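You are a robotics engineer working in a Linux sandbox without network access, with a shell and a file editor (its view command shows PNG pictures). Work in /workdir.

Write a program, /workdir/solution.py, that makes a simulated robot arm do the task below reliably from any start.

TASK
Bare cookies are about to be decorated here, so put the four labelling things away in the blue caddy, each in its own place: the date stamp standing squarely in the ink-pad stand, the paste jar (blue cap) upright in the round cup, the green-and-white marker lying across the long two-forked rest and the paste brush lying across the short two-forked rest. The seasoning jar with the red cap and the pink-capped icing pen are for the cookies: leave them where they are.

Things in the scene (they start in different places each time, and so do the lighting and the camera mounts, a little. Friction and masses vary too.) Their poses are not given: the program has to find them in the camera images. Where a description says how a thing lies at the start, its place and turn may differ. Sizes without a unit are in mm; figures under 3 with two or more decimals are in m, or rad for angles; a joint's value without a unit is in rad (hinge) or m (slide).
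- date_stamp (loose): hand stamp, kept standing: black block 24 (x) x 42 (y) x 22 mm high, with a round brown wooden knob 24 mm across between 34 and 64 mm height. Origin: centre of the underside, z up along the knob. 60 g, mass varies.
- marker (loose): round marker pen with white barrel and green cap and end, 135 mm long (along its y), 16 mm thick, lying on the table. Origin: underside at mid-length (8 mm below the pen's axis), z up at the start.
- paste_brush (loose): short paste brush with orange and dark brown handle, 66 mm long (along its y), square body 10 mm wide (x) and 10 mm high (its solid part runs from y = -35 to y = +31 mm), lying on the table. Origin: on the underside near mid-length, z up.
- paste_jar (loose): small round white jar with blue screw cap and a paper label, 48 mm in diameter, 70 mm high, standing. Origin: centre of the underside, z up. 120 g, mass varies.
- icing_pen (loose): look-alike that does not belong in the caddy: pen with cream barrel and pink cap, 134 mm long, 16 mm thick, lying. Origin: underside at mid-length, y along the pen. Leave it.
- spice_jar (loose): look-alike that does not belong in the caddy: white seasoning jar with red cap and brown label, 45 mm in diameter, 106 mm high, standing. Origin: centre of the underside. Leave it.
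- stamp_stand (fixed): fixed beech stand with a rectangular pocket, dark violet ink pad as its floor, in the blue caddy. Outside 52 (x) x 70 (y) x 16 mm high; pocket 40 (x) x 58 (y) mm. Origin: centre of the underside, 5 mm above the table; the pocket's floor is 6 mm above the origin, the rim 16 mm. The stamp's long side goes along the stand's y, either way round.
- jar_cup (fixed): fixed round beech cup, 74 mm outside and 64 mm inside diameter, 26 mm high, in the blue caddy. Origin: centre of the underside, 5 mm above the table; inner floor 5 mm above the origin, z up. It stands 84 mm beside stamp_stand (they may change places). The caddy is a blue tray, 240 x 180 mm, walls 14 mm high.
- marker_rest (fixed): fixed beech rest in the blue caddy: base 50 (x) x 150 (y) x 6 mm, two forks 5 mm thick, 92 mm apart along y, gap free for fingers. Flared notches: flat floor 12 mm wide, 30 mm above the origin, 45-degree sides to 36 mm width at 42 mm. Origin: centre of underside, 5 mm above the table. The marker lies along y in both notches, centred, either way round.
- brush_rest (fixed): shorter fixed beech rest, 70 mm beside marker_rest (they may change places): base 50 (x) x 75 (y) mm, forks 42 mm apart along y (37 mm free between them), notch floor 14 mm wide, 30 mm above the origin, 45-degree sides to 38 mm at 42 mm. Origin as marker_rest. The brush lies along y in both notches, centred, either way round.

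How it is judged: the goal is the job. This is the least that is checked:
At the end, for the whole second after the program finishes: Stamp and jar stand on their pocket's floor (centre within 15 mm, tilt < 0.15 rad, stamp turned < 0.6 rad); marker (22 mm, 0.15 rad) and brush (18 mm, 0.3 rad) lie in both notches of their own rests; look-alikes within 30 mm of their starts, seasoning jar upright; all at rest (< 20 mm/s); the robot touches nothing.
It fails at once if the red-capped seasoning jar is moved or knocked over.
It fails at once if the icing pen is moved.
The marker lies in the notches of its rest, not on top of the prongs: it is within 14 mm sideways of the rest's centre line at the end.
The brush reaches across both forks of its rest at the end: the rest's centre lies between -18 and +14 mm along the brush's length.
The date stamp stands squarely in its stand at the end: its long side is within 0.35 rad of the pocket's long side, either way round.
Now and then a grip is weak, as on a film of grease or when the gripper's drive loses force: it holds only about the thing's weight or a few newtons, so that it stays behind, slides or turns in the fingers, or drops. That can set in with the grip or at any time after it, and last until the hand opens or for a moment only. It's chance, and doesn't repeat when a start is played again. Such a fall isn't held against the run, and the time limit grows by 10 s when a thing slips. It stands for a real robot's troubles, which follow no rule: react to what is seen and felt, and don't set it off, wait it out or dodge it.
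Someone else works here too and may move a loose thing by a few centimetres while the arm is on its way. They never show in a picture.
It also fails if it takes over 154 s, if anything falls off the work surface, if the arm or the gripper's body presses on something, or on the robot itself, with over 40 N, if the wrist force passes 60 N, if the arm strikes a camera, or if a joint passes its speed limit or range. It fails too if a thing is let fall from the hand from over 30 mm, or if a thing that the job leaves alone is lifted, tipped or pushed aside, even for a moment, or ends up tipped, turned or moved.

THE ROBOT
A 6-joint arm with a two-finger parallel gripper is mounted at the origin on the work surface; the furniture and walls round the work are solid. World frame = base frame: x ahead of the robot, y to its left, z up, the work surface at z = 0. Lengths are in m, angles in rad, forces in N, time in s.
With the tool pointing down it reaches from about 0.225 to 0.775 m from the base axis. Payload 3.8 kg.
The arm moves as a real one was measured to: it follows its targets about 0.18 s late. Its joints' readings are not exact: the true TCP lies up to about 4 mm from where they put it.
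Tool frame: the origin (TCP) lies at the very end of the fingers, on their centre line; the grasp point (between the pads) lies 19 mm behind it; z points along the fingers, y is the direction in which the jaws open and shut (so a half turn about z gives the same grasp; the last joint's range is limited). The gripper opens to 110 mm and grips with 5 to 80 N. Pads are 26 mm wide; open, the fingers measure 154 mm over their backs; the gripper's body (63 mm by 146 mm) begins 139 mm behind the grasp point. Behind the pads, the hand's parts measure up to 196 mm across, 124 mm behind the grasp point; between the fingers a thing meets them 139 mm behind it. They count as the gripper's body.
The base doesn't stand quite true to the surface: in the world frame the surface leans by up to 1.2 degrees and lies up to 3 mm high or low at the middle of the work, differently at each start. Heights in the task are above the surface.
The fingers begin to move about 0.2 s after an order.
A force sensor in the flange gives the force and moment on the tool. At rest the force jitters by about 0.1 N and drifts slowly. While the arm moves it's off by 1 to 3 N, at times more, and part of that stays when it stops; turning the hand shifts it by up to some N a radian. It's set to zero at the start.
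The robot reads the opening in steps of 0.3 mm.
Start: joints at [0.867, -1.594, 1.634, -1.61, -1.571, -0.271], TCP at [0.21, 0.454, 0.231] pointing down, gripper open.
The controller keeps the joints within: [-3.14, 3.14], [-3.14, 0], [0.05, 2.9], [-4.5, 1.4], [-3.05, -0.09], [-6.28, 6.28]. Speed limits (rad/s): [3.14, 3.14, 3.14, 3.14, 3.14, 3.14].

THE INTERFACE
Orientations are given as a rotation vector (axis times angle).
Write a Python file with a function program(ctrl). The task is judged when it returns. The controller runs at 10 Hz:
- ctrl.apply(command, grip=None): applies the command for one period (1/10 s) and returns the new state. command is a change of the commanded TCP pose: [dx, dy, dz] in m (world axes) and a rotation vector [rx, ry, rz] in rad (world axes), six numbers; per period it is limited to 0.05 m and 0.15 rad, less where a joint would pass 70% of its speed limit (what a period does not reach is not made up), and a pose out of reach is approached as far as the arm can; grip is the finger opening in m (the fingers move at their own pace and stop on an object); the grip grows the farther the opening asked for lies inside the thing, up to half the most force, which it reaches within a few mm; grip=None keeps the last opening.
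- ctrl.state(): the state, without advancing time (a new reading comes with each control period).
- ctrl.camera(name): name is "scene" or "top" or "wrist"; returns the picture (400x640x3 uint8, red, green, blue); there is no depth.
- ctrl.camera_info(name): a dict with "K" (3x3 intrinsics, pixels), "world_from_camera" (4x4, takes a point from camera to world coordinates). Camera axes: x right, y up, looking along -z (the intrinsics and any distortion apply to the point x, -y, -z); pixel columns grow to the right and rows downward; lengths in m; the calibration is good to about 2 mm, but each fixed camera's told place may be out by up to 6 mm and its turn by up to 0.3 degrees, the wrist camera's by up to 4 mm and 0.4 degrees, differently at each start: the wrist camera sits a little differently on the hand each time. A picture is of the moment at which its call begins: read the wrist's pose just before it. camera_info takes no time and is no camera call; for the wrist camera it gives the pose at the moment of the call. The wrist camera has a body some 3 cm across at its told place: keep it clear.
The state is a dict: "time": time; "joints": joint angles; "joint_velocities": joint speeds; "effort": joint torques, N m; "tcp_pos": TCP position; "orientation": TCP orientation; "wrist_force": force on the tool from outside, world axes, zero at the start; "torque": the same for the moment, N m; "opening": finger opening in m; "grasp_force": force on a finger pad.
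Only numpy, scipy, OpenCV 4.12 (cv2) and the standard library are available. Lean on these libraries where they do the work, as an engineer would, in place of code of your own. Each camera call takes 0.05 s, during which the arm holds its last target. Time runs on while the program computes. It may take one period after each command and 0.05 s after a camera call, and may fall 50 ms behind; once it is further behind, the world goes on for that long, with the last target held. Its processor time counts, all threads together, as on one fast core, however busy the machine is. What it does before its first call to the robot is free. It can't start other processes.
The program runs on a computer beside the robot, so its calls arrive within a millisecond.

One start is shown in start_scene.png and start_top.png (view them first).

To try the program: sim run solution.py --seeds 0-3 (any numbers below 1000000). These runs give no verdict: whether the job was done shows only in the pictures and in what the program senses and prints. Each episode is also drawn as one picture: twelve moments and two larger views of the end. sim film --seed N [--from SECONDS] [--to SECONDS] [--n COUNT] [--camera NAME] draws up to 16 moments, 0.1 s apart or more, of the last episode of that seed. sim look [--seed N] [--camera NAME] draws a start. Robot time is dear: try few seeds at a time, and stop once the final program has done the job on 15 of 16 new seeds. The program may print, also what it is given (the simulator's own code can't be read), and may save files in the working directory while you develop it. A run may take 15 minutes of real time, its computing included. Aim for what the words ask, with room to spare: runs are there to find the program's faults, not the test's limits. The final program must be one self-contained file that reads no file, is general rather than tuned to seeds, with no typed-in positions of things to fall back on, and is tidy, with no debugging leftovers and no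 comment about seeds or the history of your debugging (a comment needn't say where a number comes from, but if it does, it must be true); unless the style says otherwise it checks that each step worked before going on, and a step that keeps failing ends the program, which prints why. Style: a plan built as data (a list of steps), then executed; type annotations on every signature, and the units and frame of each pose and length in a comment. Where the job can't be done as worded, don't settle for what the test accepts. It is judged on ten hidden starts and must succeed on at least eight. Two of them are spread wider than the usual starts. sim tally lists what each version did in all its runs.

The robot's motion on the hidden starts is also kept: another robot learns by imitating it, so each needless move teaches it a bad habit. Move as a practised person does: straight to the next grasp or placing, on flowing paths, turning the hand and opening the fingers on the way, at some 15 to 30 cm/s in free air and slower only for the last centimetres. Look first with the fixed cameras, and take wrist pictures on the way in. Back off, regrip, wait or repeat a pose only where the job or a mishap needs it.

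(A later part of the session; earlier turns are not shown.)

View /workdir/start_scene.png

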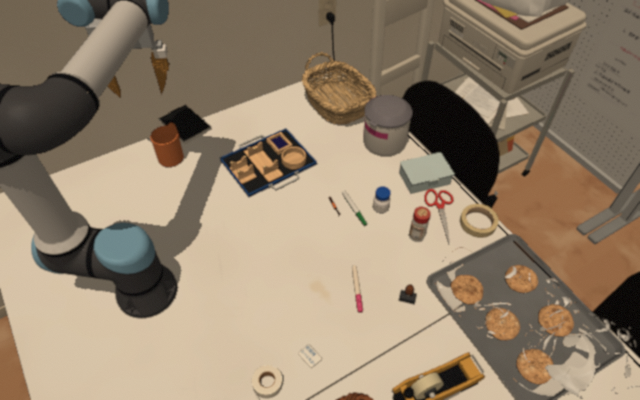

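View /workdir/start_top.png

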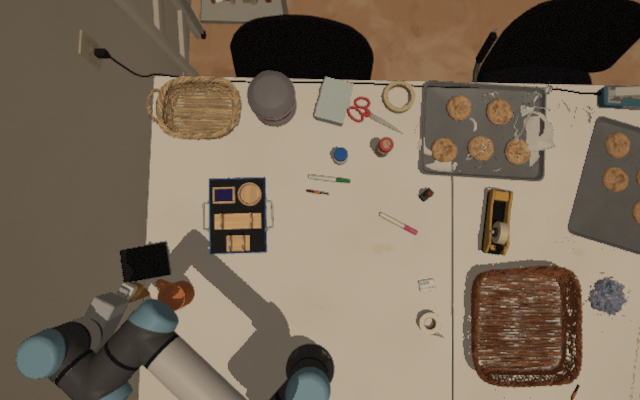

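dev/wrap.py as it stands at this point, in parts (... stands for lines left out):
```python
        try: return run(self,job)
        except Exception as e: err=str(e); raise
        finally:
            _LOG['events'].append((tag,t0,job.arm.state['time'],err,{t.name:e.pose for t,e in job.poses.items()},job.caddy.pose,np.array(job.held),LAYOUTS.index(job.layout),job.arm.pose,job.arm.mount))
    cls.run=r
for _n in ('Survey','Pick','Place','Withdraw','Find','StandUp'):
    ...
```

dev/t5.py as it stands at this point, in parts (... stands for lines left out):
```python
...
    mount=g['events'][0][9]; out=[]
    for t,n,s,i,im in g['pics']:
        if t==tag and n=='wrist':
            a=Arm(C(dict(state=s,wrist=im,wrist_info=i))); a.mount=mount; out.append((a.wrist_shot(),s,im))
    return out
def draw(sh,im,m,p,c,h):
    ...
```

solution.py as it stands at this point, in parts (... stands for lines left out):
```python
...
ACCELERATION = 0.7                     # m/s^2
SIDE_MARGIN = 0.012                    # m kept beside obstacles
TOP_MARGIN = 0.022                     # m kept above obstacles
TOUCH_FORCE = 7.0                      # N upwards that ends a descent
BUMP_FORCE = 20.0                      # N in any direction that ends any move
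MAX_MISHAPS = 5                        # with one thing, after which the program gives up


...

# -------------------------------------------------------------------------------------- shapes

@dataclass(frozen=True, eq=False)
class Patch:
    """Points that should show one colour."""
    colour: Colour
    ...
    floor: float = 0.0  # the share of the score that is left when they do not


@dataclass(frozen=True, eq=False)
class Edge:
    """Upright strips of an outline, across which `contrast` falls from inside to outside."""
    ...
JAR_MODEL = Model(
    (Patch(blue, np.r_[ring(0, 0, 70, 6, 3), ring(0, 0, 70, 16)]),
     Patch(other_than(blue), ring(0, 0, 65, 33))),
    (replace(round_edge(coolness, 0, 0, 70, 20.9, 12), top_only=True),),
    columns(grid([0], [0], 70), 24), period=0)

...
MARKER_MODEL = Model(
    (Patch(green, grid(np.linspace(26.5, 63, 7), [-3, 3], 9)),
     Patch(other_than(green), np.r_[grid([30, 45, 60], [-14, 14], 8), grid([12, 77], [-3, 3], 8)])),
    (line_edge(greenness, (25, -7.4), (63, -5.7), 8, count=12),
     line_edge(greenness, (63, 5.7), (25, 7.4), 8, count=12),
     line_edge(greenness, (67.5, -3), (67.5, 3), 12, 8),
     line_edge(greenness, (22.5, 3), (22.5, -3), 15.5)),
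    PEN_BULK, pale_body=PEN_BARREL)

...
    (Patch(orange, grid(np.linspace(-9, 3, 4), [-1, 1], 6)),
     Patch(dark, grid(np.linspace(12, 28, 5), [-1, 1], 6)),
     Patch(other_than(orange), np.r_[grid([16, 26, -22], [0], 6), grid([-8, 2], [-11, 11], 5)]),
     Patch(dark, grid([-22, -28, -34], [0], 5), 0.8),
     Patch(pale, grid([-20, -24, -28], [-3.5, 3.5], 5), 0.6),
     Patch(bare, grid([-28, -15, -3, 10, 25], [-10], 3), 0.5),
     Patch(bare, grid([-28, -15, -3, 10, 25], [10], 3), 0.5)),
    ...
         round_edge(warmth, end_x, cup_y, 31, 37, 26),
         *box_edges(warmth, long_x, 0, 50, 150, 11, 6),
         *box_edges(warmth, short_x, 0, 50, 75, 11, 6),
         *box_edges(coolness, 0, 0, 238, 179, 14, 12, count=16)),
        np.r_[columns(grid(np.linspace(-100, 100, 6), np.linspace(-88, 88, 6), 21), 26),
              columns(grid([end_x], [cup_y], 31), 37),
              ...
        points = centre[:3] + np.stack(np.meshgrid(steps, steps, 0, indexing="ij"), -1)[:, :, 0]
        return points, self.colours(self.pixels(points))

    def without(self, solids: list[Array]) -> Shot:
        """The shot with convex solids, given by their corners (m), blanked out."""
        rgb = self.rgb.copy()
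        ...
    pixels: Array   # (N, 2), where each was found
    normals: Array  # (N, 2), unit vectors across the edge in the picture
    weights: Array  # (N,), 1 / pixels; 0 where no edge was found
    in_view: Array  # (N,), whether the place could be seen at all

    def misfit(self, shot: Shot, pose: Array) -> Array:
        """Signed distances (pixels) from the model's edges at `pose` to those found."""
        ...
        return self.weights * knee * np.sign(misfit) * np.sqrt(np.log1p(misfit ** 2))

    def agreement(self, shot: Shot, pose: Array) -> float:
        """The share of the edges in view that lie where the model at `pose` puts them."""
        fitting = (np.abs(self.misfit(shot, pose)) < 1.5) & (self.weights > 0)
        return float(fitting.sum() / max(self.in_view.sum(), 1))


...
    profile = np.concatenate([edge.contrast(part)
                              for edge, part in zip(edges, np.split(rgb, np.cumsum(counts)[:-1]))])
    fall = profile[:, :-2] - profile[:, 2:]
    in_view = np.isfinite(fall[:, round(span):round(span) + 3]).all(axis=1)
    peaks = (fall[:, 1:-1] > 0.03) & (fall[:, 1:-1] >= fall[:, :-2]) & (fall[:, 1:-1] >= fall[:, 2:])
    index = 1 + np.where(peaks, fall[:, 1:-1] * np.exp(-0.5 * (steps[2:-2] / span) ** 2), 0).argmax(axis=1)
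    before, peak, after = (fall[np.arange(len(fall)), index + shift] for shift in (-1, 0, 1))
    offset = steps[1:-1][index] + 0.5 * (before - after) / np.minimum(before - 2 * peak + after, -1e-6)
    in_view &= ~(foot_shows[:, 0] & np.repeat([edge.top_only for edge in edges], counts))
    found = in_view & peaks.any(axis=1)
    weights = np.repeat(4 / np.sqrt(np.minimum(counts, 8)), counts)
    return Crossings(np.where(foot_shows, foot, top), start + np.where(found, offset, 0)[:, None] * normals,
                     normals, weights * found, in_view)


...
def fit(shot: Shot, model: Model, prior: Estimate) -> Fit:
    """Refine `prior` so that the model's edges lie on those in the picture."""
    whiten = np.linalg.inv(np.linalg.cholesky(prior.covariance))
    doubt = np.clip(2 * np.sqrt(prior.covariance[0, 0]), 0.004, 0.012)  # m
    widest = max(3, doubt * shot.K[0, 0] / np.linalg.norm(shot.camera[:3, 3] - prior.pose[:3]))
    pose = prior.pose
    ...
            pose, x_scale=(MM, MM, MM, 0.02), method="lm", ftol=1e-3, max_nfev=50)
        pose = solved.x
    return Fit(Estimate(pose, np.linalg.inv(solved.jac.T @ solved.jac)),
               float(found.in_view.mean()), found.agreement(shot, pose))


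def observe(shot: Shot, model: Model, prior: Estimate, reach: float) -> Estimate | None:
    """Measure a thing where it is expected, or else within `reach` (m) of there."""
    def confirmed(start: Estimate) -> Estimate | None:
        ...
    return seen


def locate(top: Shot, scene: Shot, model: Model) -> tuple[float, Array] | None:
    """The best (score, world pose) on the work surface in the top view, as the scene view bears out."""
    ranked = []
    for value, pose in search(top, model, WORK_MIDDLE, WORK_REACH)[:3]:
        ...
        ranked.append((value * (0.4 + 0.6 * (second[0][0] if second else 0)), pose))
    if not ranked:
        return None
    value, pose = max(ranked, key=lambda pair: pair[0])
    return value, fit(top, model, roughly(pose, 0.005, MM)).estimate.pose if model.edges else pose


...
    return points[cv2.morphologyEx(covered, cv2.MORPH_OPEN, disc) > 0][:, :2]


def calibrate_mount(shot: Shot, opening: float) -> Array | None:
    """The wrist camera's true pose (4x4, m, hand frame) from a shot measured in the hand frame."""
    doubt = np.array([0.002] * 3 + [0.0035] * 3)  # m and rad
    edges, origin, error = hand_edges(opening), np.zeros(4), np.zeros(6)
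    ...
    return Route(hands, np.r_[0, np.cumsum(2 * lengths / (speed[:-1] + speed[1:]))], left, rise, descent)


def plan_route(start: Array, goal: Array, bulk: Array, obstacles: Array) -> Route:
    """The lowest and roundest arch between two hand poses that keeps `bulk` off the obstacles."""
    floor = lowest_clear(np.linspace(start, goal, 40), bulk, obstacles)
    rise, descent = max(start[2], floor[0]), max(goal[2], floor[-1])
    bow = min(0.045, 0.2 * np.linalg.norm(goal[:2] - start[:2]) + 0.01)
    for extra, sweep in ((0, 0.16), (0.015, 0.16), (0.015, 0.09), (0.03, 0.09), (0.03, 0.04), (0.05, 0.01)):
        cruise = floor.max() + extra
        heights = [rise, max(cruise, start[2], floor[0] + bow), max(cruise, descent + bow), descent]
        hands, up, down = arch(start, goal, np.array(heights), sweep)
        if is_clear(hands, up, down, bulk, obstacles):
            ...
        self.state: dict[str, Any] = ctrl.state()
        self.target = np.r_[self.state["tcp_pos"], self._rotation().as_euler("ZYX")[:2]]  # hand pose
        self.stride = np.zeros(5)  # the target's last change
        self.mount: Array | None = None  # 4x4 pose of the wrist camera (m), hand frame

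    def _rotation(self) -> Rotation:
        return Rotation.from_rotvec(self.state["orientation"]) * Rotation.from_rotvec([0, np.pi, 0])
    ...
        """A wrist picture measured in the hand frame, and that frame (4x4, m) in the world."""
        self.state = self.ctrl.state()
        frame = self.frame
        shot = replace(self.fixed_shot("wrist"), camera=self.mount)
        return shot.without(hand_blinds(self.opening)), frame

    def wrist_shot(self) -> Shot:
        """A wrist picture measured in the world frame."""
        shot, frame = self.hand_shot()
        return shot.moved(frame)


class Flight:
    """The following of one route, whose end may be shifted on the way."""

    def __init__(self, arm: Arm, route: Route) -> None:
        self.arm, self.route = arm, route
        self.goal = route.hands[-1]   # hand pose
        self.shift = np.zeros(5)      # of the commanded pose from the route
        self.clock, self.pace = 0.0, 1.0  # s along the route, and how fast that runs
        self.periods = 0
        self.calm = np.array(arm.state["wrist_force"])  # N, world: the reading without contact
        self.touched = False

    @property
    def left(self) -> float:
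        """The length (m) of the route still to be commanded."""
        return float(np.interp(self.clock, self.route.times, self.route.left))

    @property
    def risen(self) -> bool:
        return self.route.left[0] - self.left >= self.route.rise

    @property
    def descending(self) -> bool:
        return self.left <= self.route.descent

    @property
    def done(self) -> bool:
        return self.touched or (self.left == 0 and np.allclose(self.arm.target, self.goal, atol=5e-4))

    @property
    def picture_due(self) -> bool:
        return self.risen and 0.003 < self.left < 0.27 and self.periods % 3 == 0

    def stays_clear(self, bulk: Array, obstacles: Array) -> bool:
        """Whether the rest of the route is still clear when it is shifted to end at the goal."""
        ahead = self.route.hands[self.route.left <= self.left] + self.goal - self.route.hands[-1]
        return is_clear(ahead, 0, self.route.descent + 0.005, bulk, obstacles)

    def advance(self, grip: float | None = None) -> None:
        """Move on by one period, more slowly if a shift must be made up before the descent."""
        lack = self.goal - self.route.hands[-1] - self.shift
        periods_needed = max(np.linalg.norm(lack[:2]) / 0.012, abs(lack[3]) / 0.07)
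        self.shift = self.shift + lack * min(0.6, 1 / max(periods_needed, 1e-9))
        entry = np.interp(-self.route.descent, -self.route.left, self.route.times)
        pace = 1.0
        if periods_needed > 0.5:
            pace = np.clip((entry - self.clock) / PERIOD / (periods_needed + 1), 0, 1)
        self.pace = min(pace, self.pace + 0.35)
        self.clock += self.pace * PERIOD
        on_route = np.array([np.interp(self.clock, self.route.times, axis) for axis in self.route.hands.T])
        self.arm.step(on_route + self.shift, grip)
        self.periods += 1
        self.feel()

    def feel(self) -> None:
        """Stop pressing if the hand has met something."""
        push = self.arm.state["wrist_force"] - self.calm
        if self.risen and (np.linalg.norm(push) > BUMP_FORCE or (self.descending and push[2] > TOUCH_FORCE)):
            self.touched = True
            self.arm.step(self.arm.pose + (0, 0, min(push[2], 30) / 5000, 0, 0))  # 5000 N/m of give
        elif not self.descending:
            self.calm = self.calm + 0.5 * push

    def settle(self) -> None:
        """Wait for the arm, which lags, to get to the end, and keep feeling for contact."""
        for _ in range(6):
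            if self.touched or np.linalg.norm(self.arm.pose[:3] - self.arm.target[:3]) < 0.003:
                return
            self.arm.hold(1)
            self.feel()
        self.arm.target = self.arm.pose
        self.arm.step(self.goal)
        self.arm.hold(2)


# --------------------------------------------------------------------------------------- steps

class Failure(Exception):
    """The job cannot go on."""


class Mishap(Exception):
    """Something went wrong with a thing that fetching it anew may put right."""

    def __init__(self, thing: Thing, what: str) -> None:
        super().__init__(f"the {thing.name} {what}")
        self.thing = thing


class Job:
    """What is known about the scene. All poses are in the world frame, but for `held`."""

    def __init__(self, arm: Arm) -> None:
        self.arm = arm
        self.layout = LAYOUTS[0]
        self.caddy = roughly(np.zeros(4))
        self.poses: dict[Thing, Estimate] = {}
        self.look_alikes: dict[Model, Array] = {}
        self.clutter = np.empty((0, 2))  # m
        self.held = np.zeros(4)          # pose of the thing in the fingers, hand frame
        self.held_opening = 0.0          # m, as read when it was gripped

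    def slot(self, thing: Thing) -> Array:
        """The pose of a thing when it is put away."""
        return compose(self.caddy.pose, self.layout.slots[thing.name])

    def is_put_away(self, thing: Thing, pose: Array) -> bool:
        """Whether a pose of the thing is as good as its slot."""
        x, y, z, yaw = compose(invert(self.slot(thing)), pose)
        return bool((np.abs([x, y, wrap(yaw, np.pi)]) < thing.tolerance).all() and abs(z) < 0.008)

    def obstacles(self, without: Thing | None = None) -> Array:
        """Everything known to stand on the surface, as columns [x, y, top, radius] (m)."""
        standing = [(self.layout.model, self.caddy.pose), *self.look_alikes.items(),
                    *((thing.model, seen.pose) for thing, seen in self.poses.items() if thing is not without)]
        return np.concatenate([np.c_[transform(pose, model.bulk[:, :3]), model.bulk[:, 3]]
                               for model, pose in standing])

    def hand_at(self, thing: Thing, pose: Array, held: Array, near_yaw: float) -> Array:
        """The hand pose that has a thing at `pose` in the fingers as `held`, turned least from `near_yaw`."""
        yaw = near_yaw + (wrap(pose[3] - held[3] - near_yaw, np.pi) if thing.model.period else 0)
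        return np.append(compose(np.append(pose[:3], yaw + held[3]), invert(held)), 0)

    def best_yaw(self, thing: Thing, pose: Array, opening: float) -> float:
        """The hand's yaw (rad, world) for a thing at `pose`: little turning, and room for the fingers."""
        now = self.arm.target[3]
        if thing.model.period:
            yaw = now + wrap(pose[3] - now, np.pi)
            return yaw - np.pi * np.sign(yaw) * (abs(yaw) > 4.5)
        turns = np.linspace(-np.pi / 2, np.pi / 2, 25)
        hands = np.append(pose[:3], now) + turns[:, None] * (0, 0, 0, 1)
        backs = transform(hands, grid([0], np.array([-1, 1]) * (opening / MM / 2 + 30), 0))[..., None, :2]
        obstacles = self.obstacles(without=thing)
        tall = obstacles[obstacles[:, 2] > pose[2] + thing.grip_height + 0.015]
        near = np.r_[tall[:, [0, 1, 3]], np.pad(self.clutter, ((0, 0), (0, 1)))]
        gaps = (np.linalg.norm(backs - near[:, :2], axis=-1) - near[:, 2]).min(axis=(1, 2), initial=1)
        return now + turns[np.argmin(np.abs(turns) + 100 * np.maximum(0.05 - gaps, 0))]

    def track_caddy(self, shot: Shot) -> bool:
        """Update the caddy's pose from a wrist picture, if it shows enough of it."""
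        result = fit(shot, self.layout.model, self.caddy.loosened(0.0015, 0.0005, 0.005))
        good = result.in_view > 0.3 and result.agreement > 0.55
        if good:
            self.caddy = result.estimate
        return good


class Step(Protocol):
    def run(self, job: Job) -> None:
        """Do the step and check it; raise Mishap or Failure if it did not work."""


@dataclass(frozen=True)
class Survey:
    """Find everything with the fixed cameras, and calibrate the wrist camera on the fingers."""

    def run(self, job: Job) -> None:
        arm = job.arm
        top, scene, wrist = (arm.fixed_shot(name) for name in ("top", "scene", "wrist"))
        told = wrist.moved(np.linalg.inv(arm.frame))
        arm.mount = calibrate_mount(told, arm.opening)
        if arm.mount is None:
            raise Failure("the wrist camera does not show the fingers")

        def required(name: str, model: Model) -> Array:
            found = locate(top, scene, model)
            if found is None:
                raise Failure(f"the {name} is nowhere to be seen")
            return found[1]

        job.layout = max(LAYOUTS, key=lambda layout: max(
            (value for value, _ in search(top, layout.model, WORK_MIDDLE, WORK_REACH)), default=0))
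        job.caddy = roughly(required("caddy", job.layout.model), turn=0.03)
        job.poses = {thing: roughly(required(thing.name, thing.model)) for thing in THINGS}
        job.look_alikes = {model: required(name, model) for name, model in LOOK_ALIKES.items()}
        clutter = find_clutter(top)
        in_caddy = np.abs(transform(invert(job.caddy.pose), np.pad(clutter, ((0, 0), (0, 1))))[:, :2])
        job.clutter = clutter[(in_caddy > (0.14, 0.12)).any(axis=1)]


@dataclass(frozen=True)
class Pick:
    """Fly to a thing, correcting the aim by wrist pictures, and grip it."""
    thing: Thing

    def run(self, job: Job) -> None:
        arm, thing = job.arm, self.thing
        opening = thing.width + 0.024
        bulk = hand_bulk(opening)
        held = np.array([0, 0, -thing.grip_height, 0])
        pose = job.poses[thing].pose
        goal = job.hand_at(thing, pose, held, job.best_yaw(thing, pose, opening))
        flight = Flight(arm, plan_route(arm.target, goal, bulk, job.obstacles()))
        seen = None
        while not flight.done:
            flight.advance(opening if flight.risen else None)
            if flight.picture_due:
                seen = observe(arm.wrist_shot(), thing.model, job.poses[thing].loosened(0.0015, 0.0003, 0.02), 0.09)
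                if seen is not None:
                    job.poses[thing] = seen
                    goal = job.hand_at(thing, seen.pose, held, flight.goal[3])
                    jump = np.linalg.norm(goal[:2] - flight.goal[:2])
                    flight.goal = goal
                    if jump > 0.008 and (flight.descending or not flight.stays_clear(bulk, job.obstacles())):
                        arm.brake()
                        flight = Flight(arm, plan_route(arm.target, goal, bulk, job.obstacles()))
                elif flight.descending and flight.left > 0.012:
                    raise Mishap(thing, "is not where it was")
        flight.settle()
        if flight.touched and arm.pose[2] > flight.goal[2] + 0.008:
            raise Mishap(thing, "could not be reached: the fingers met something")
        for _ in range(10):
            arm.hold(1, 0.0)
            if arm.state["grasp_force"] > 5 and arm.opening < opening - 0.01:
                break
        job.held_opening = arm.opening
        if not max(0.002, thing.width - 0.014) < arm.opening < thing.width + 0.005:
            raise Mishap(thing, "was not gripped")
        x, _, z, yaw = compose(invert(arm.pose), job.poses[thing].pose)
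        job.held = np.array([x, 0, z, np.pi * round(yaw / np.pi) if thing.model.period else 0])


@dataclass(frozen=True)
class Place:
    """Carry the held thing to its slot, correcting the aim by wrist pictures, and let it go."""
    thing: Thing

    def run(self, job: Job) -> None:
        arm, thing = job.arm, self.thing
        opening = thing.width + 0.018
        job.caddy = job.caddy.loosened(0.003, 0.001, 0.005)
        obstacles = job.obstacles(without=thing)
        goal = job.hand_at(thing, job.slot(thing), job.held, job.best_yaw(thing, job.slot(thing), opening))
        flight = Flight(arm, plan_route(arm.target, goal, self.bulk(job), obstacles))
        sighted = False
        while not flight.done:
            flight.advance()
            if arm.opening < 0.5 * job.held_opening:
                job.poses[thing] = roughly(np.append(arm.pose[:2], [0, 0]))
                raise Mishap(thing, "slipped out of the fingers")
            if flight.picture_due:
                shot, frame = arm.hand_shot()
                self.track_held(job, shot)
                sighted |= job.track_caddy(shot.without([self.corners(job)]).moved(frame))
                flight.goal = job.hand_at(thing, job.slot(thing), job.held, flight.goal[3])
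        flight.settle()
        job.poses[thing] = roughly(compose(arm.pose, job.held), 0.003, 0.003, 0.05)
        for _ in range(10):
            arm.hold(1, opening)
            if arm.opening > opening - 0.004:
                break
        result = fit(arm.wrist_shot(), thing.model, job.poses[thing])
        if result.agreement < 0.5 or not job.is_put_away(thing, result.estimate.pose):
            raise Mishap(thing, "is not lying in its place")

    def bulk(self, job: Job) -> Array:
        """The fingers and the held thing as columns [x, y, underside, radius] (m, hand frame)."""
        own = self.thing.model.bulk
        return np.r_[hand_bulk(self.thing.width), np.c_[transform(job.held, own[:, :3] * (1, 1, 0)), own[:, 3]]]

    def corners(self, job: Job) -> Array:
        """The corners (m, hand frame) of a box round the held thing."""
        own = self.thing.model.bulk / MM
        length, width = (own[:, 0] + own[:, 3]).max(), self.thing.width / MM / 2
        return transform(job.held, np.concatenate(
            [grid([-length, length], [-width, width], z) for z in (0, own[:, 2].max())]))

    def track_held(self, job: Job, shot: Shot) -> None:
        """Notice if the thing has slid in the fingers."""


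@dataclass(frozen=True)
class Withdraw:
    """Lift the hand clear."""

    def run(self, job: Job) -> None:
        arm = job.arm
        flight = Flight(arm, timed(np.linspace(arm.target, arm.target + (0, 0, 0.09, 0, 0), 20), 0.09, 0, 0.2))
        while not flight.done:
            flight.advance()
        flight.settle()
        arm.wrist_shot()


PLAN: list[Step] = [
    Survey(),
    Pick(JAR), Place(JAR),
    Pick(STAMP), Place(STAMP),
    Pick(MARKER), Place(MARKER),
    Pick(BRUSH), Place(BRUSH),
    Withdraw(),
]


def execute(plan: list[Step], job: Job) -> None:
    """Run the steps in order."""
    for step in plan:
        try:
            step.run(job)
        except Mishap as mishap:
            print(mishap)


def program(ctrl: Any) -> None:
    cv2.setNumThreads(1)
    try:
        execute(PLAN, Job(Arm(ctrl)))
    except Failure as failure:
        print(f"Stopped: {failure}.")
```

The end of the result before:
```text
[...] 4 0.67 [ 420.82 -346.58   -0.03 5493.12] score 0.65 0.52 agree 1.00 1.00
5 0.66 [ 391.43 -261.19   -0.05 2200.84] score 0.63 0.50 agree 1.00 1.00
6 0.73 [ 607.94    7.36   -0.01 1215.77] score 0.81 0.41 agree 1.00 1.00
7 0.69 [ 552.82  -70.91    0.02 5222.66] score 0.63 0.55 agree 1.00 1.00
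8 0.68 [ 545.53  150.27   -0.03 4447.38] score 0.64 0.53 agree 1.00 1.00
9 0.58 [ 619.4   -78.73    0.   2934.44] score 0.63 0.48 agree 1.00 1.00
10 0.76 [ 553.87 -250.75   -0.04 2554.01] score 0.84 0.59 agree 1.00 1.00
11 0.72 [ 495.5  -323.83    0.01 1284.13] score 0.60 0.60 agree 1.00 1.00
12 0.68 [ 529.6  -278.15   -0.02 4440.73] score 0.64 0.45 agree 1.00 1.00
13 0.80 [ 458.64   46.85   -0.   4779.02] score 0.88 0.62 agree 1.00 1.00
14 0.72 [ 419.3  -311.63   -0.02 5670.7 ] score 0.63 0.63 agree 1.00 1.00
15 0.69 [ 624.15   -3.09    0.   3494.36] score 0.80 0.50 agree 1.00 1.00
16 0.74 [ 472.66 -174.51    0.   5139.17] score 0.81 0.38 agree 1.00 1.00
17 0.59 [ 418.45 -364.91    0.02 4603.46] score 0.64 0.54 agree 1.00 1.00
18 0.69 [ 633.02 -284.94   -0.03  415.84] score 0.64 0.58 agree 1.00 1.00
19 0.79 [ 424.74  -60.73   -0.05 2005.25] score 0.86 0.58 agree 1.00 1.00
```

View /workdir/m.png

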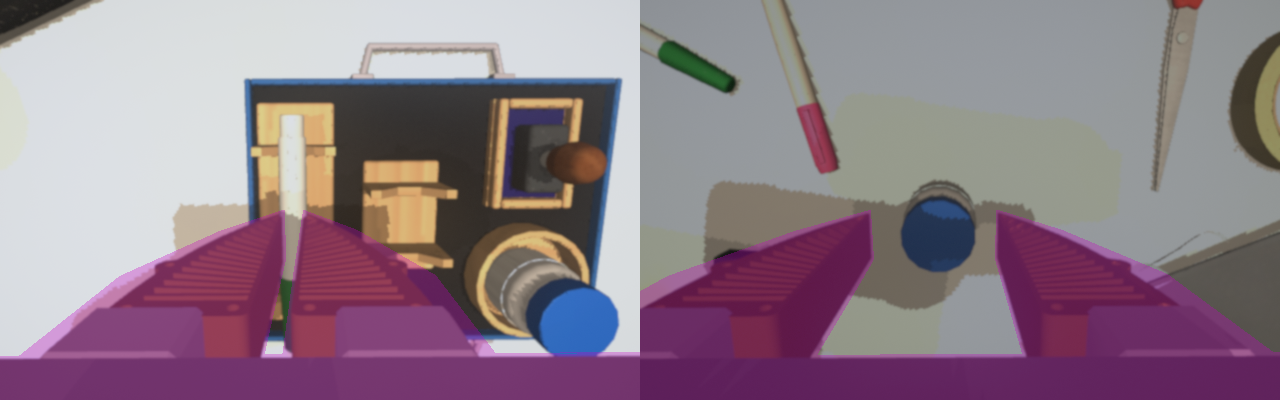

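```bash
cd /workdir; cat > dev/ed.py <<'E'
s=open('/workdir/solution.py').read()
def rep(a,b):
    global s
    assert s.count(a)>=1,a
    s=s.replace(a,b)
def between(a,b,new):
    global s
    i=s.index(a); j=s.index(b,i) if b else len(s)
    s=s[:i]+new+s[j:]
def done(): open('/workdir/solution.py','w').write(s)
E
cd dev; python3 - <<'E'
from ed import *
rep("     Patch(dark, grid([-22, -28, -34], [0], 5), 0.8),\n     Patch(pale, grid([-20, -24, -28], [-3.5, 3.5], 5), 0.6),","     Patch(dark, grid([-22, -28, -34], [0], 5), 0.7),")
between("def pale(","def bare(","")
rep("0, 0, 238, 179, 14, 12","1.2, 0, 239.3, 178.7, 14, 12")
rep("70, 20.9, 12","70, 21, 12")
rep("(25, -7.4), (63, -5.7)","(25, -7.3), (63, -5.6)");rep("(63, 5.7), (25, 7.4)","(63, 5.6), (25, 7.3)");rep("(22.5, 3), (22.5, -3)","(22.65, 3), (22.65, -3)")
rep("    in_view: Array  # (N,), whether the place could be seen at all\n","    sought: Array   # (N,), whether there was an edge to be seen\n")
rep("max(self.in_view.sum(), 1)","max(self.sought.sum(), 1)")
rep('"""The share of the edges in view that','"""The share of the edges sought that')
rep("    in_view = np.isfinite(fall[:, round(span):round(span) + 3]).all(axis=1)\n","")
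between("    in_view &= ~(foot","    weights = np.repeat(4","""    sought = (np.isfinite(fall[:, round(span):round(span) + 3]).all(axis=1)
              & ~(foot_shows[:, 0] & np.repeat([edge.top_only for edge in edges], counts)))
    found = sought & peaks.any(axis=1)
""")
rep("weights * found, in_view)","weights * found, sought)")
rep("float(found.in_view.mean()), found","shot.view_of(model, pose), found")
rep("doubt = np.clip(2 * np.sqrt(prior.covariance[0, 0]), 0.004, 0.012)  # m","doubt = np.clip(2 * np.sqrt(prior.covariance[0, 0] + 0.1 * prior.covariance[2, 2]), 0.004, 0.012)  # m")
rep('''    def without(self, solids''','''    def view_of(self, model: Model, pose: Array) -> float:
        """The share of the model's edges at `pose` that are in view."""
        points = transform(pose, np.concatenate([edge.top for edge in model.edges]))
        return float(np.isfinite(self.colours(self.pixels(points))[:, 0]).mean())

    def without(self, solids''')
between("def face(","@dataclass(frozen=True, eq=False)\nclass Crossings",'''def swung(model: Model, pose: Array, angle: float) -> Array:
    """The pose turned by an angle (rad) about the model's most telling patch."""
    pivot = np.append(model.patches[0].points.mean(axis=0), 0)
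    return compose(compose(pose, pivot + (0, 0, 0, angle)), -pivot)


def face(shot: Shot, model: Model, pose: Array) -> Array:
    """The pose or its reverse, whichever has the pale body where shading runs all along it."""
    if model.pale_body is None:
        return pose
    poses = np.array([swung(model, pose, way + angle) for way in (0, np.pi) for angle in (0, -0.06, 0.06)])
    across = grid([0], np.linspace(-2, 2, 19) * model.bulk[:, 3].max() / MM, 0)
    points = (model.pale_body[:, None] + across).reshape(-1, 3)
    shade = lightness(shot.colours(shot.pixels(transform(poses, points))))
    slopes = np.nan_to_num(np.diff(np.log(shade + 0.05).reshape(len(poses), -1, len(across))))
    return poses[0 if np.abs(np.median(slopes, axis=1)).sum(axis=1).argmax() < 3 else 3]


''')
between("def observe(","def locate(",'''def confirm(shot: Shot, model: Model, prior: Estimate) -> Fit | None:
    """The fit from `prior`, or from its reverse, if the picture's edges and colours bear it out."""
    result = fit(shot, model, prior)
    if result.agreement < 0.9 and model.period > np.pi:
        reverse = fit(shot, model, replace(prior, pose=swung(model, prior.pose, np.pi)).loosened(0.002, 0, 0.05))
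        if reverse.agreement > result.agreement + 0.1:
            result = reverse
    good = result.in_view > 0.5 and result.agreement > 0.6 and score(shot, model, result.estimate.pose) > 0.1
    return result if good else None


def observe(shot: Shot, model: Model, prior: Estimate, reach: float) -> Fit | None:
    """Measure a thing where it is expected, or else within `reach` (m) of there."""
    result = confirm(shot, model, prior)
    if result is None:
        height = max(np.sqrt(prior.covariance[2, 2]), 0.002)
        for _, pose in search(shot, model, prior.pose, reach)[:2]:
            result = result or confirm(shot, model, roughly(pose, 0.003, height))
    return result


''')
rep("TOUCH_FORCE =","LOOK_AHEAD = 0.015                     # m above that margin at which a descent is already straight\nTOUCH_FORCE =")
rep('''    floor = lowest_clear(np.linspace(start, goal, 40), bulk, obstacles)
    rise, descent = max(start[2], floor[0]), max(goal[2], floor[-1])
''','''    if np.linalg.norm(goal[:2] - start[:2]) < 0.004 and np.abs(goal[3:] - start[3:]).max() < 0.1:
        return timed(np.linspace(start, goal, 20), 0, max(start[2] - goal[2], 0) + 0.01, 0.02)
    floor = lowest_clear(np.linspace(start, goal, 40), bulk, obstacles)
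    rise, descent = max(start[2] + lift, floor[0]), max(goal[2], floor[-1]) + LOOK_AHEAD
''')
rep('''def plan_route(start: Array, goal: Array, bulk: Array, obstacles: Array) -> Route:
    """The lowest and roundest arch between two hand poses that keeps `bulk` off the obstacles."""''','''def plan_route(start: Array, goal: Array, bulk: Array, obstacles: Array, lift: float = 0) -> Route:
    """The lowest and roundest arch between two hand poses that keeps `bulk` off the obstacles.

    It begins by going straight up for at least `lift` (m).
    """''')
rep("[rise, max(cruise, start[2], floor[0] + bow), max(cruise, descent + bow), descent]","[rise, max(cruise, rise + bow * (rise > start[2])), max(cruise, descent + bow), descent]")
rep("bow = min(0.045, 0.2 *","bow = min(0.04, 0.2 *")
rep('''        self.mount: Array | None = None  # 4x4 pose of the wrist camera (m), hand frame
''','''        self.blank: Shot | None = None  # the wrist camera's calibrated view, hand frame
''')
rep('''camera=self.mount)''','''camera=self.blank.camera)''')
rep('''        return shot.moved(frame)

''','''        return shot.moved(frame)

    def view_of(self, model: Model, pose: Array) -> float:
        """The share of a model's edges at a world pose that a wrist picture would show now."""
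        return self.blank.without(hand_blinds(self.opening)).moved(self.frame).view_of(model, pose)

''')
between("class Flight:","",'''class Flight:
    """The following of one route, whose end may be shifted on the way."""

    def __init__(self, arm: Arm, route: Route) -> None:
        self.arm, self.route = arm, route
        self.goal = route.hands[-1]       # hand pose
        self.shift = np.zeros(5)          # of the commanded pose from the route
        self.clock, self.pace = 0.0, 1.0  # s along the route, and how fast that runs
        self.calm = np.array(arm.state["wrist_force"])  # N, world: the reading without contact
        self.touched = False

    @property
    def left(self) -> float:
        """The length (m) of the route still to be commanded."""
        return float(np.interp(self.clock, self.route.times, self.route.left))

    @property
    def risen(self) -> bool:
        return self.route.left[0] - self.left >= self.route.rise

    @property
    def entering(self) -> bool:
        """Whether the hand is on the last stretch, where it may no longer move sideways."""
        return self.left < self.route.descent - LOOK_AHEAD

    @property
    def done(self) -> bool:
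        return self.touched or (self.left == 0 and np.allclose(self.arm.target, self.goal, atol=5e-4))

    def stays_clear(self, bulk: Array, obstacles: Array) -> bool:
        """Whether the rest of the route is still clear when it is shifted to end at the goal."""
        ahead = self.route.hands[self.route.left <= self.left] + self.goal - self.route.hands[-1]
        return is_clear(ahead, 0, self.route.descent, bulk, obstacles)

    def advance(self, grip: float | None = None, may_enter: bool = True) -> None:
        """Move on by one period; the last stretch waits for `may_enter` and for any shift."""
        lack = self.goal - self.route.hands[-1] - self.shift
        periods_needed = max(np.linalg.norm(lack[:2]) / 0.012, abs(lack[3]) / 0.07)
        self.shift = self.shift + lack * min(0.6, 1 / max(periods_needed, 1e-9))
        entry = np.interp(LOOK_AHEAD - self.route.descent - 1e-4, -self.route.left, self.route.times)
        pace = 1.0
        if periods_needed > 0.5 or not may_enter:
            pace = np.clip((entry - self.clock) / PERIOD / (periods_needed + 1), 0, 1)
        self.pace = min(pace, self.pace + 0.35)
        self.clock += self.pace * PERIOD
        on_route = np.array([np.interp(self.clock, self.route.times, axis) for axis in self.route.hands.T])
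        self.arm.step(on_route + self.shift, grip)
        self.feel()

    def feel(self) -> None:
        """Stop pressing if the hand has met something."""
        push = self.arm.state["wrist_force"] - self.calm
        if self.risen and (np.linalg.norm(push) > BUMP_FORCE or (self.entering and push[2] > TOUCH_FORCE)):
            self.touched = True
            self.arm.step(self.arm.pose + np.r_[push / np.linalg.norm(push) * MM, 0, 0])
        elif not self.entering:
            self.calm = self.calm + 0.5 * push

    def finish(self, grip: float | None = None) -> None:
        """Fly what is left of the route and wait for the arm, which lags, to get to its end."""
        while not self.done:
            self.advance(grip if self.risen else None)
        for _ in range(6):
            if self.touched or np.linalg.norm(self.arm.pose[:3] - self.arm.target[:3]) < 0.003:
                return
            self.arm.hold(1)
            self.feel()
        self.arm.target = self.arm.pose  # the controller has cut a command short
        self.arm.step(self.goal)
        self.arm.hold(3)


# --------------------------------------------------------------------------------------- steps

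class Failure(Exception):
    """The job cannot go on."""


class Mishap(Exception):
    """Something went wrong with a thing that finding it anew may put right."""

    def __init__(self, thing: Thing, what: str) -> None:
        super().__init__(f"the {thing.name} {what}")
        self.thing = thing


class Job:
    """What is known about the scene. All poses are in the world frame, but for `held`."""

    def __init__(self, arm: Arm) -> None:
        self.arm = arm
        self.layout = LAYOUTS[0]
        self.caddy = roughly(np.zeros(4))
        self.caddy_measured = False      # by the wrist camera
        self.poses: dict[Thing, Estimate] = {}
        self.stowed: set[Thing] = set()
        self.look_alikes: dict[Model, Array] = {}
        self.clutter = np.empty((0, 2))  # m
        self.held = np.zeros(4)          # pose of the thing in the fingers, hand frame
        self.held_opening = 0.0          # m, as read when it was gripped

    def slot(self, thing: Thing) -> Array:
        """The pose of a thing when it is put away."""
        return compose(self.caddy.pose, self.layout.slots[thing.name])

    def is_in_slot(self, thing: Thing, pose: Array) -> bool:
        """Whether a pose of the thing is as good as its slot."""
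        x, y, z, yaw = compose(invert(self.slot(thing)), pose)
        return bool((np.abs([x, y, wrap(yaw, np.pi)]) < thing.tolerance).all() and abs(z) < 0.009)

    def obstacles(self, target: Thing, with_target: bool) -> Array:
        """What stands on the surface, as columns [x, y, top, radius] (m).

        Things yet to be fetched count as wider, since somebody may have moved them.
        """
        standing = [(self.layout.model, self.caddy.pose, 0.0)]
        standing += [(model, pose, 0.0) for model, pose in self.look_alikes.items()]
        standing += [(thing.model, seen.pose, 0.0 if thing is target or thing in self.stowed else 0.035)
                     for thing, seen in self.poses.items() if with_target or thing is not target]
        return np.concatenate([np.c_[transform(pose, model.bulk[:, :3]), model.bulk[:, 3] + extra]
                               for model, pose, extra in standing])

    def best_yaw(self, thing: Thing, pose: Array, opening: float) -> float:
        """The hand's yaw (rad, world) for a thing at `pose`: little turning, and room for the fingers."""
        now = self.arm.target[3]
        if thing.model.period:
            yaw = now + wrap(pose[3] - now, np.pi)
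            return yaw - np.pi * np.sign(yaw) * (abs(yaw) > MAX_YAW)
        turns = np.linspace(-np.pi / 2, np.pi / 2, 25)
        hands = np.append(pose[:3], now) + turns[:, None] * (0, 0, 0, 1)
        backs = transform(hands, grid([0], np.array([-1, 1]) * (opening / MM / 2 + 30), 0))[..., None, :2]
        obstacles = self.obstacles(thing, with_target=False)
        tall = obstacles[obstacles[:, 2] > pose[2] + thing.grip_height + 0.015]
        near = np.r_[tall[:, [0, 1, 3]], np.pad(self.clutter, ((0, 0), (0, 1)))]
        gaps = (np.linalg.norm(backs - near[:, :2], axis=-1) - near[:, 2]).min(axis=(1, 2), initial=1)
        return now + turns[np.argmin(np.abs(turns) + 100 * np.maximum(0.05 - gaps, 0))]

    def track_caddy(self, shot: Shot) -> None:
        """Update the caddy's pose from a wrist picture, if it shows enough of it.

        The first correction is the top camera's error, so it is passed on to all else that it found.
        """
        result = fit(shot, self.layout.model, self.caddy.loosened(0.0015, 0.0005, 0.005))
        if result.in_view < 0.3 or result.agreement < 0.55:
            return
        if not self.caddy_measured:
            error = (result.estimate.pose - self.caddy.pose) * (1, 1, 0.5, 0)
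            self.look_alikes = {model: pose + error for model, pose in self.look_alikes.items()}
            self.poses = {thing: replace(seen, pose=seen.pose + error * (seen.covariance[0, 0] > 0.005 ** 2))
                          for thing, seen in self.poses.items()}
        self.caddy, self.caddy_measured = result.estimate, True


def hand_for(thing: Thing, pose: Array, held: Array, near_yaw: float) -> Array:
    """The hand pose that has a thing at `pose` (world) as `held` (hand frame), near a yaw (rad)."""
    yaw = near_yaw + (wrap(pose[3] - held[3] - near_yaw, np.pi) if thing.model.period else 0)
    return np.append(compose(np.append(pose[:3], yaw + held[3]), invert(held)), 0)


def close_fingers(arm: Arm, width: float) -> bool:
    """Shut the fingers; gives whether they stopped on something of about this width (m)."""
    start = arm.opening
    for _ in range(10):
        before = arm.opening
        arm.hold(1, 0.0)
        if arm.opening < start - 0.003 and (arm.state["grasp_force"] > 20 or before - arm.opening < MM):
            break
    return max(0.002, width - 0.014) < arm.opening < width + 0.005  # the pads give by some mm


def open_fingers(arm: Arm, opening: float) -> None:
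    """Open the fingers to an opening (m) and wait for them."""
    for _ in range(10):
        arm.hold(1, opening)
        if arm.opening > opening - 0.004:
            return
    raise Failure("the fingers do not open")


class Step(Protocol):
    def run(self, job: Job) -> list[Step]:
        """Do the step and check it. Gives any steps to do next; raises Mishap or Failure."""


@dataclass(frozen=True)
class Survey:
    """Find everything with the fixed cameras, and calibrate the wrist camera on the fingers."""

    def run(self, job: Job) -> list[Step]:
        arm = job.arm
        top, scene, wrist = (arm.fixed_shot(name) for name in ("top", "scene", "wrist"))
        mount = calibrate_mount(wrist.moved(np.linalg.inv(arm.frame)), arm.opening)
        if mount is None:
            raise Failure("the wrist camera does not show the fingers")
        arm.blank = replace(wrist, camera=mount)

        def required(name: str, model: Model) -> Array:
            pose = locate(top, scene, model)
            if pose is None:
                raise Failure(f"the {name} is nowhere to be seen")
            return pose

        job.layout = max(LAYOUTS, key=lambda layout: max(
            (value for value, _ in search(top, layout.model, WORK_MIDDLE, WORK_REACH)), default=0))
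        job.caddy = roughly(required("caddy", job.layout.model), turn=0.03)
        job.poses = {thing: roughly(required(thing.name, thing.model)) for thing in THINGS}
        job.look_alikes = {model: required(name, model) for name, model in LOOK_ALIKES.items()}
        clutter = find_clutter(top)
        from_caddy = transform(invert(job.caddy.pose), np.pad(clutter, ((0, 0), (0, 1))))[:, :2]
        job.clutter = clutter[(np.abs(from_caddy) > (0.14, 0.12)).any(axis=1)]
        return []


@dataclass(frozen=True)
class Pick:
    """Fly to a thing, correcting the aim by wrist pictures, and grip it."""
    thing: Thing

    def run(self, job: Job) -> list[Step]:
        arm, thing = job.arm, self.thing
        opening = thing.width + 0.024
        flight = self.approach(job, opening)
        flight.finish()
        if flight.touched:
            if arm.pose[2] > flight.goal[2] + 0.012:
                raise Mishap(thing, "could not be reached: the fingers met something")
            arm.step(arm.target + (0, 0, 0.002, 0, 0))
        if not close_fingers(arm, thing.width):
            raise Mishap(thing, "was not gripped")
        x, _, z, yaw = compose(invert(arm.pose), job.poses[thing].pose)
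        job.held = np.array([x, 0, min(z, -0.002), np.pi * round(yaw / np.pi) if thing.model.period else 0])
        job.held_opening = arm.opening
        return []

    def approach(self, job: Job, opening: float) -> Flight:
        """Fly in with the fingers at an opening (m), up to the last picture."""
        arm, thing = job.arm, self.thing
        bulk, grasp = hand_bulk(opening), np.array([0, 0, -thing.grip_height, 0])
        pose = job.poses[thing].pose
        goal = hand_for(thing, pose, grasp, job.best_yaw(thing, pose, opening))
        flight = Flight(arm, plan_route(arm.target, goal, bulk, job.obstacles(thing, True)))
        seen, last_picture, last_progress = False, -np.inf, arm.state["time"]
        while not flight.touched and (flight.left > 0.004 or not seen):
            flight.advance(opening if flight.risen else None, may_enter=seen)
            now = arm.state["time"]
            last_progress = now if flight.pace > 0.2 else last_progress
            if now - last_progress > 1.5 or (flight.done and not seen and now - last_picture < 0.2):
                raise Mishap(thing, "is not where it was")
            if now - last_picture < (0.3 if seen else 0.2) or not flight.risen:
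                continue
            if not job.caddy_measured and arm.view_of(job.layout.model, job.caddy.pose) > 0.6:
                last_picture = now
                job.track_caddy(arm.wrist_shot())
            elif flight.left < 0.24 and arm.view_of(thing.model, job.poses[thing].pose) > 0.55:
                last_picture = now
                prior = job.poses[thing].loosened(0.0015, 0.0007, 0.02)
                result = observe(arm.wrist_shot(), thing.model, prior, 0.09)
                if result is None:
                    continue
                seen, job.poses[thing] = True, result.estimate
                goal = hand_for(thing, result.estimate.pose, grasp, flight.goal[3])
                jump, flight.goal = np.linalg.norm(goal[:2] - flight.goal[:2]), goal
                obstacles = job.obstacles(thing, True)
                if jump > 0.008 and (flight.entering or not flight.stays_clear(bulk, obstacles)):
                    arm.brake()
                    flight = Flight(arm, plan_route(arm.target, goal, bulk, obstacles))
        return flight


@dataclass(frozen=True)
class Place:
    """Carry the held thing to its slot, correcting the aim by wrist pictures, and let it go."""
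    thing: Thing

    def run(self, job: Job) -> list[Step]:
        arm, thing = job.arm, self.thing
        opening = thing.width + 0.018
        self.carry(job, opening).finish()
        open_fingers(arm, opening)
        expected = roughly(compose(arm.pose, job.held), 0.003, 0.003, 0.05)
        result = confirm(arm.wrist_shot(), thing.model, expected)
        job.poses[thing] = expected if result is None else result.estimate
        if result is None or not job.is_in_slot(thing, result.estimate.pose):
            raise Mishap(thing, "is not seen in its place")
        job.stowed.add(thing)
        return []

    def carry(self, job: Job, opening: float) -> Flight:
        """Fly to the slot, where the fingers will go to an opening (m), and watch the grip."""
        arm, thing = job.arm, self.thing
        tall = thing.grip_height > 0.01  # such a thing can slide far and still be in the fingers
        start, obstacles = arm.target, job.obstacles(thing, False)
        job.caddy = job.caddy.loosened(0.003, 0.001, 0.005)

        def goal_near(yaw: float) -> Array:
            return hand_for(thing, job.slot(thing), job.held, yaw) + (0, 0, RELEASE_HEIGHT, 0, 0)

        goal = goal_near(job.best_yaw(thing, job.slot(thing), opening))
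        flight = Flight(arm, plan_route(start, goal, self.bulk(job), obstacles, lift=0.04 * tall))
        lifted, last_picture = not tall, -np.inf
        while not flight.done:
            flight.advance()
            now = arm.state["time"]
            if arm.opening < 0.5 * job.held_opening:
                raise self.lost(job, start)
            if not lifted and arm.pose[2] > start[2] + 0.009:
                lifted, last_picture = True, now
                if self.slide(job, arm.hand_shot()[0]) > 0.007:
                    Flight(arm, plan_route(arm.pose, start, self.bulk(job), obstacles)).finish()
                    raise Mishap(thing, "stayed behind in a weak grip")
            elif flight.risen and 0.004 < flight.left < 0.24 and now - last_picture > 0.3:
                last_picture = now
                shot, frame = arm.hand_shot()
                slide = self.slide(job, shot) if tall else 0.0
                if slide > 0.005:
                    job.held = job.held - (0, 0, slide, 0)
                    print(f"The {thing.name} slid {slide / MM:.0f} mm in the fingers.")
                job.track_caddy(shot.without([self.corners(job)]).moved(frame))
                flight.goal = goal_near(flight.goal[3])
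        return flight

    def lost(self, job: Job, start: Array) -> Mishap:
        """Note where the thing will be that has left the fingers since the hand pose `start`."""
        below = compose(job.arm.pose, job.held)
        if np.linalg.norm(job.arm.pose[:2] - start[:2]) > 0.01:
            below[2] = job.caddy.pose[2]
            job.poses[self.thing] = roughly(below)
        return Mishap(self.thing, "slipped out of the fingers")

    def bulk(self, job: Job) -> Array:
        """The fingers and the held thing as columns [x, y, underside, radius] (m, hand frame)."""
        own = self.thing.model.bulk
        return np.r_[hand_bulk(self.thing.width), np.c_[transform(job.held, own[:, :3] * (1, 1, 0)), own[:, 3]]]

    def corners(self, job: Job) -> Array:
        """The corners (m, hand frame) of a box round the held thing."""
        own = self.thing.model.bulk / MM
        length, width = (own[:, 0] + own[:, 3]).max(), self.thing.width / MM / 2
        return transform(job.held, np.concatenate(
            [grid([-length, length], [-width, width], z) for z in (0, own[:, 2].max())]))

    def slide(self, job: Job, shot: Shot) -> float:
        """How far (m) a shot in the hand frame shows the thing to have slid down; 0 if it is unclear."""
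        result = fit(shot, self.thing.model, roughly(job.held, 0.0004, 0.02, 0.01))
        return float(job.held[2] - result.estimate.pose[2]) if result.agreement > 0.5 else 0.0


@dataclass(frozen=True)
class Find:
    """Look for a thing after a mishap: from where the hand is, from higher up, then from afar."""
    thing: Thing

    def run(self, job: Job) -> list[Step]:
        arm, thing = job.arm, self.thing
        job.stowed.discard(thing)
        arm.brake()
        open_fingers(arm, max(arm.opening, thing.width + 0.024))
        seen = self.look(job)
        for turn in (0, np.pi / 2):
            if seen is None:
                yaw = arm.target[3] - turn * np.sign(arm.target[3])
                lookout = np.append(compose(np.r_[job.poses[thing].pose[:2], 0.17, yaw], (-0.04, 0, 0, 0)), 0)
                Flight(arm, plan_route(arm.target, lookout, hand_bulk(arm.opening), job.obstacles(thing, True))).finish()
                seen = self.look(job)
            if seen is None:
                pose = locate(arm.fixed_shot("top"), arm.fixed_shot("scene"), thing.model)
                if pose is not None:
                    job.poses[thing] = roughly(pose)
        if seen is None:
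            raise Mishap(thing, "cannot be found")
        job.poses[thing] = seen.loosened(0.002, 0.002, 0.05)
        if job.is_in_slot(thing, seen.pose):
            job.stowed.add(thing)
            return []
        return [Pick(thing), Place(thing)]

    def look(self, job: Job) -> Estimate | None:
        shot = job.arm.wrist_shot()
        result = observe(shot, self.thing.model, job.poses[self.thing].loosened(0.002, 0.01, 0.1), 0.2)
        return result and result.estimate


@dataclass(frozen=True)
class Withdraw:
    """Lift the hand clear, and check that nothing in view has left its place."""

    def run(self, job: Job) -> list[Step]:
        arm = job.arm
        path = np.linspace(arm.target, arm.target + (0, 0, 0.09, 0, 0), 20)
        Flight(arm, timed(path, 0.09, 0, CRUISE_SPEED)).finish()
        shot = arm.wrist_shot()
        for thing in THINGS:
            result = fit(shot, thing.model, job.poses[thing].loosened(0.003, 0.003, 0.05))
            if result.in_view > 0.8 and result.agreement < 0.3:
                raise Mishap(thing, "has left its place")
        return []


PLAN: list[Step] = [
    Survey(),
    Pick(JAR), Place(JAR),
    Pick(STAMP), Place(STAMP),
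    Pick(MARKER), Place(MARKER),
    Pick(BRUSH), Place(BRUSH),
    Withdraw(),
]


def execute(plan: list[Step], job: Job) -> None:
    """Run the steps in order. After a mishap, finding the thing takes the place of its steps."""
    pending, mishaps = list(plan), Counter()
    while pending:
        try:
            pending = pending[0].run(job) + pending[1:]
        except Mishap as mishap:
            mishaps[mishap.thing] += 1
            if mishaps[mishap.thing] > MAX_MISHAPS:
                raise Failure(f"{mishap}, after {MAX_MISHAPS} earlier mishaps with it") from mishap
            print(f"At {job.arm.state['time']:.1f} s {mishap}.")
            pending = [Find(mishap.thing)] + [
                step for step in pending if getattr(step, "thing", None) is not mishap.thing]


def program(ctrl: Any) -> None:
    cv2.setNumThreads(1)
    try:
        execute(PLAN, Job(Arm(ctrl)))
    except Failure as failure:
        print(f"Stopped: {failure}.")
    else:
        print("All four things are in their places.")
''')
rep("MAX_MISHAPS = 5","RELEASE_HEIGHT = 0.0015                # m above its slot at which a thing is let go\nMAX_YAW = 4.5                          # rad either way, well within the last joint's range\nMAX_MISHAPS = 5")
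rep('''-> tuple[float, Array] | None:
    """The best (score, world pose) on''','''-> Array | None:
    """The best world pose on''')
rep('''    value, pose = max(ranked, key=lambda pair: pair[0])
    return value, fit(''','''    _, pose = max(ranked, key=lambda pair: pair[0])
    return fit(''')
done()
E
sed -i 's/job.arm.mount/job.arm.blank.camera/' wrap.py
sed -i 's/a.mount=mount;/a.blank=Shot(np.zeros((400,640,3),np.float32),i["K"],mount);/' t5.py
cat > t8.py <<'E'
from t5 import *
for n in sys.argv[1:]:
    g=L(n); print(n); mount=g['events'][0][9]; P={}
    for e in g['events']:
        if e[0].startswith('Place'):
            th=[t for t in THINGS if t.name in e[0]][0]; held=e[6]; out=[]
            S=[x for x in shots(g,e[0]) if e[1]<=x[1]['time']<=e[2]+.01]
            if not S: continue
            if th in (JAR,STAMP):
                for sh,s,im in S[:-1]:
                    r=fit(replace(sh,camera=mount),th.model,roughly(held,.0004,.02,.01)); out.append('%.1f/%.2f'%((held[2]-r.estimate.pose[2])*1e3,r.agreement))
            sh=S[-1][0]; ex=roughly(compose(e[8],held),.003,.003,.05); r=fit(sh,th.model,ex); P[th]=r.estimate
            slot=compose(e[5],LAYOUTS[e[7]].slots[th.name]); off=compose(invert(slot),r.estimate.pose); off[3]=wrap(off[3],np.pi)
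            print('  ',th.name,out,'| view %.2f agree %.2f score %.2f'%(r.in_view,r.agreement,score(sh,th.model,r.estimate.pose)),off*1e3)
    for sh,s,im in shots(g,'Withdraw ')[-1:]:
        print('   final',['%.2f/%.2f'%(r.in_view,r.agreement) for r in [fit(sh,t.model,P[t].loosened(.003,.003,.05)) for t in P]])
E
python3 t8.py a_2962 a_2552 a_8223
```

```text
a_2962
   paste jar ['2.5/1.00', '2.6/1.00', '2.5/1.00', '2.3/1.00', '1.7/0.91'] | view 1.00 agree 1.00 score 1.00 [  -1.5    0.1    2.1 -217.3]
   date stamp ['-2.6/0.62', '-2.4/0.36', '-3.9/0.46', '0.7/0.56', '1.3/0.52'] | view 1.00 agree 0.75 score 0.26 [ 1.3 -0.4  3.6 -6.4]
   marker [] | view 1.00 agree 0.90 score 1.00 [  1.9  -1.    4.  -27. ]
   paste brush [] | view 1.00 agree 0.93 score 0.11 [ 0.6 -0.3  1.   7.6]
   final ['1.00/1.00', '1.00/0.75', '0.28/1.00', '1.00/0.93']
a_2552
   paste jar ['1.9/1.00', '1.5/1.00', '0.8/0.91', '1.1/1.00', '1.0/1.00'] | view 1.00 agree 1.00 score 1.00 [   -0.4     1.2    -0.2 -1004.9]
   date stamp ['-3.1/0.60', '-1.8/0.67', '-10.2/0.23', '-7.3/0.33', '-4.6/0.57', '-7.3/0.30'] | view 1.00 agree 0.61 score 0.28 [-0.4  0.5 -1.7  8.7]
   marker [] | view 1.00 agree 1.00 score 1.00 [-0.3  1.   0.3 -8.3]
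   paste brush [] | view 1.00 agree 0.60 score 0.19 [ 0.  -0.7  5.9 33.3]
   final ['0.03/0.00', '1.00/0.64', '1.00/0.95', '1.00/0.64']
a_8223
   paste jar ['2.8/1.00', '2.8/1.00', '2.8/1.00', '2.5/1.00', '2.1/0.82'] | view 1.00 agree 0.95 score 1.00 [  -0.4   -0.2    4.1 -212.1]
   date stamp ['-1.9/0.73', '-1.8/0.70', '-4.5/0.63', '-8.1/0.20', '-3.8/0.50'] | view 1.00 agree 0.53 score 0.17 [ 1.  -0.5  0.6 16.5]
   marker [] | view 1.00 agree 0.97 score 1.00 [ 3.3 -0.4  9.3 -1.3]
   paste brush [] | view 1.00 agree 0.80 score 0.04 [ 0.2 -0.4  1.5  1.2]
   final ['0.19/1.00', '1.00/0.77', '0.00/0.00', '1.00/0.80']
```

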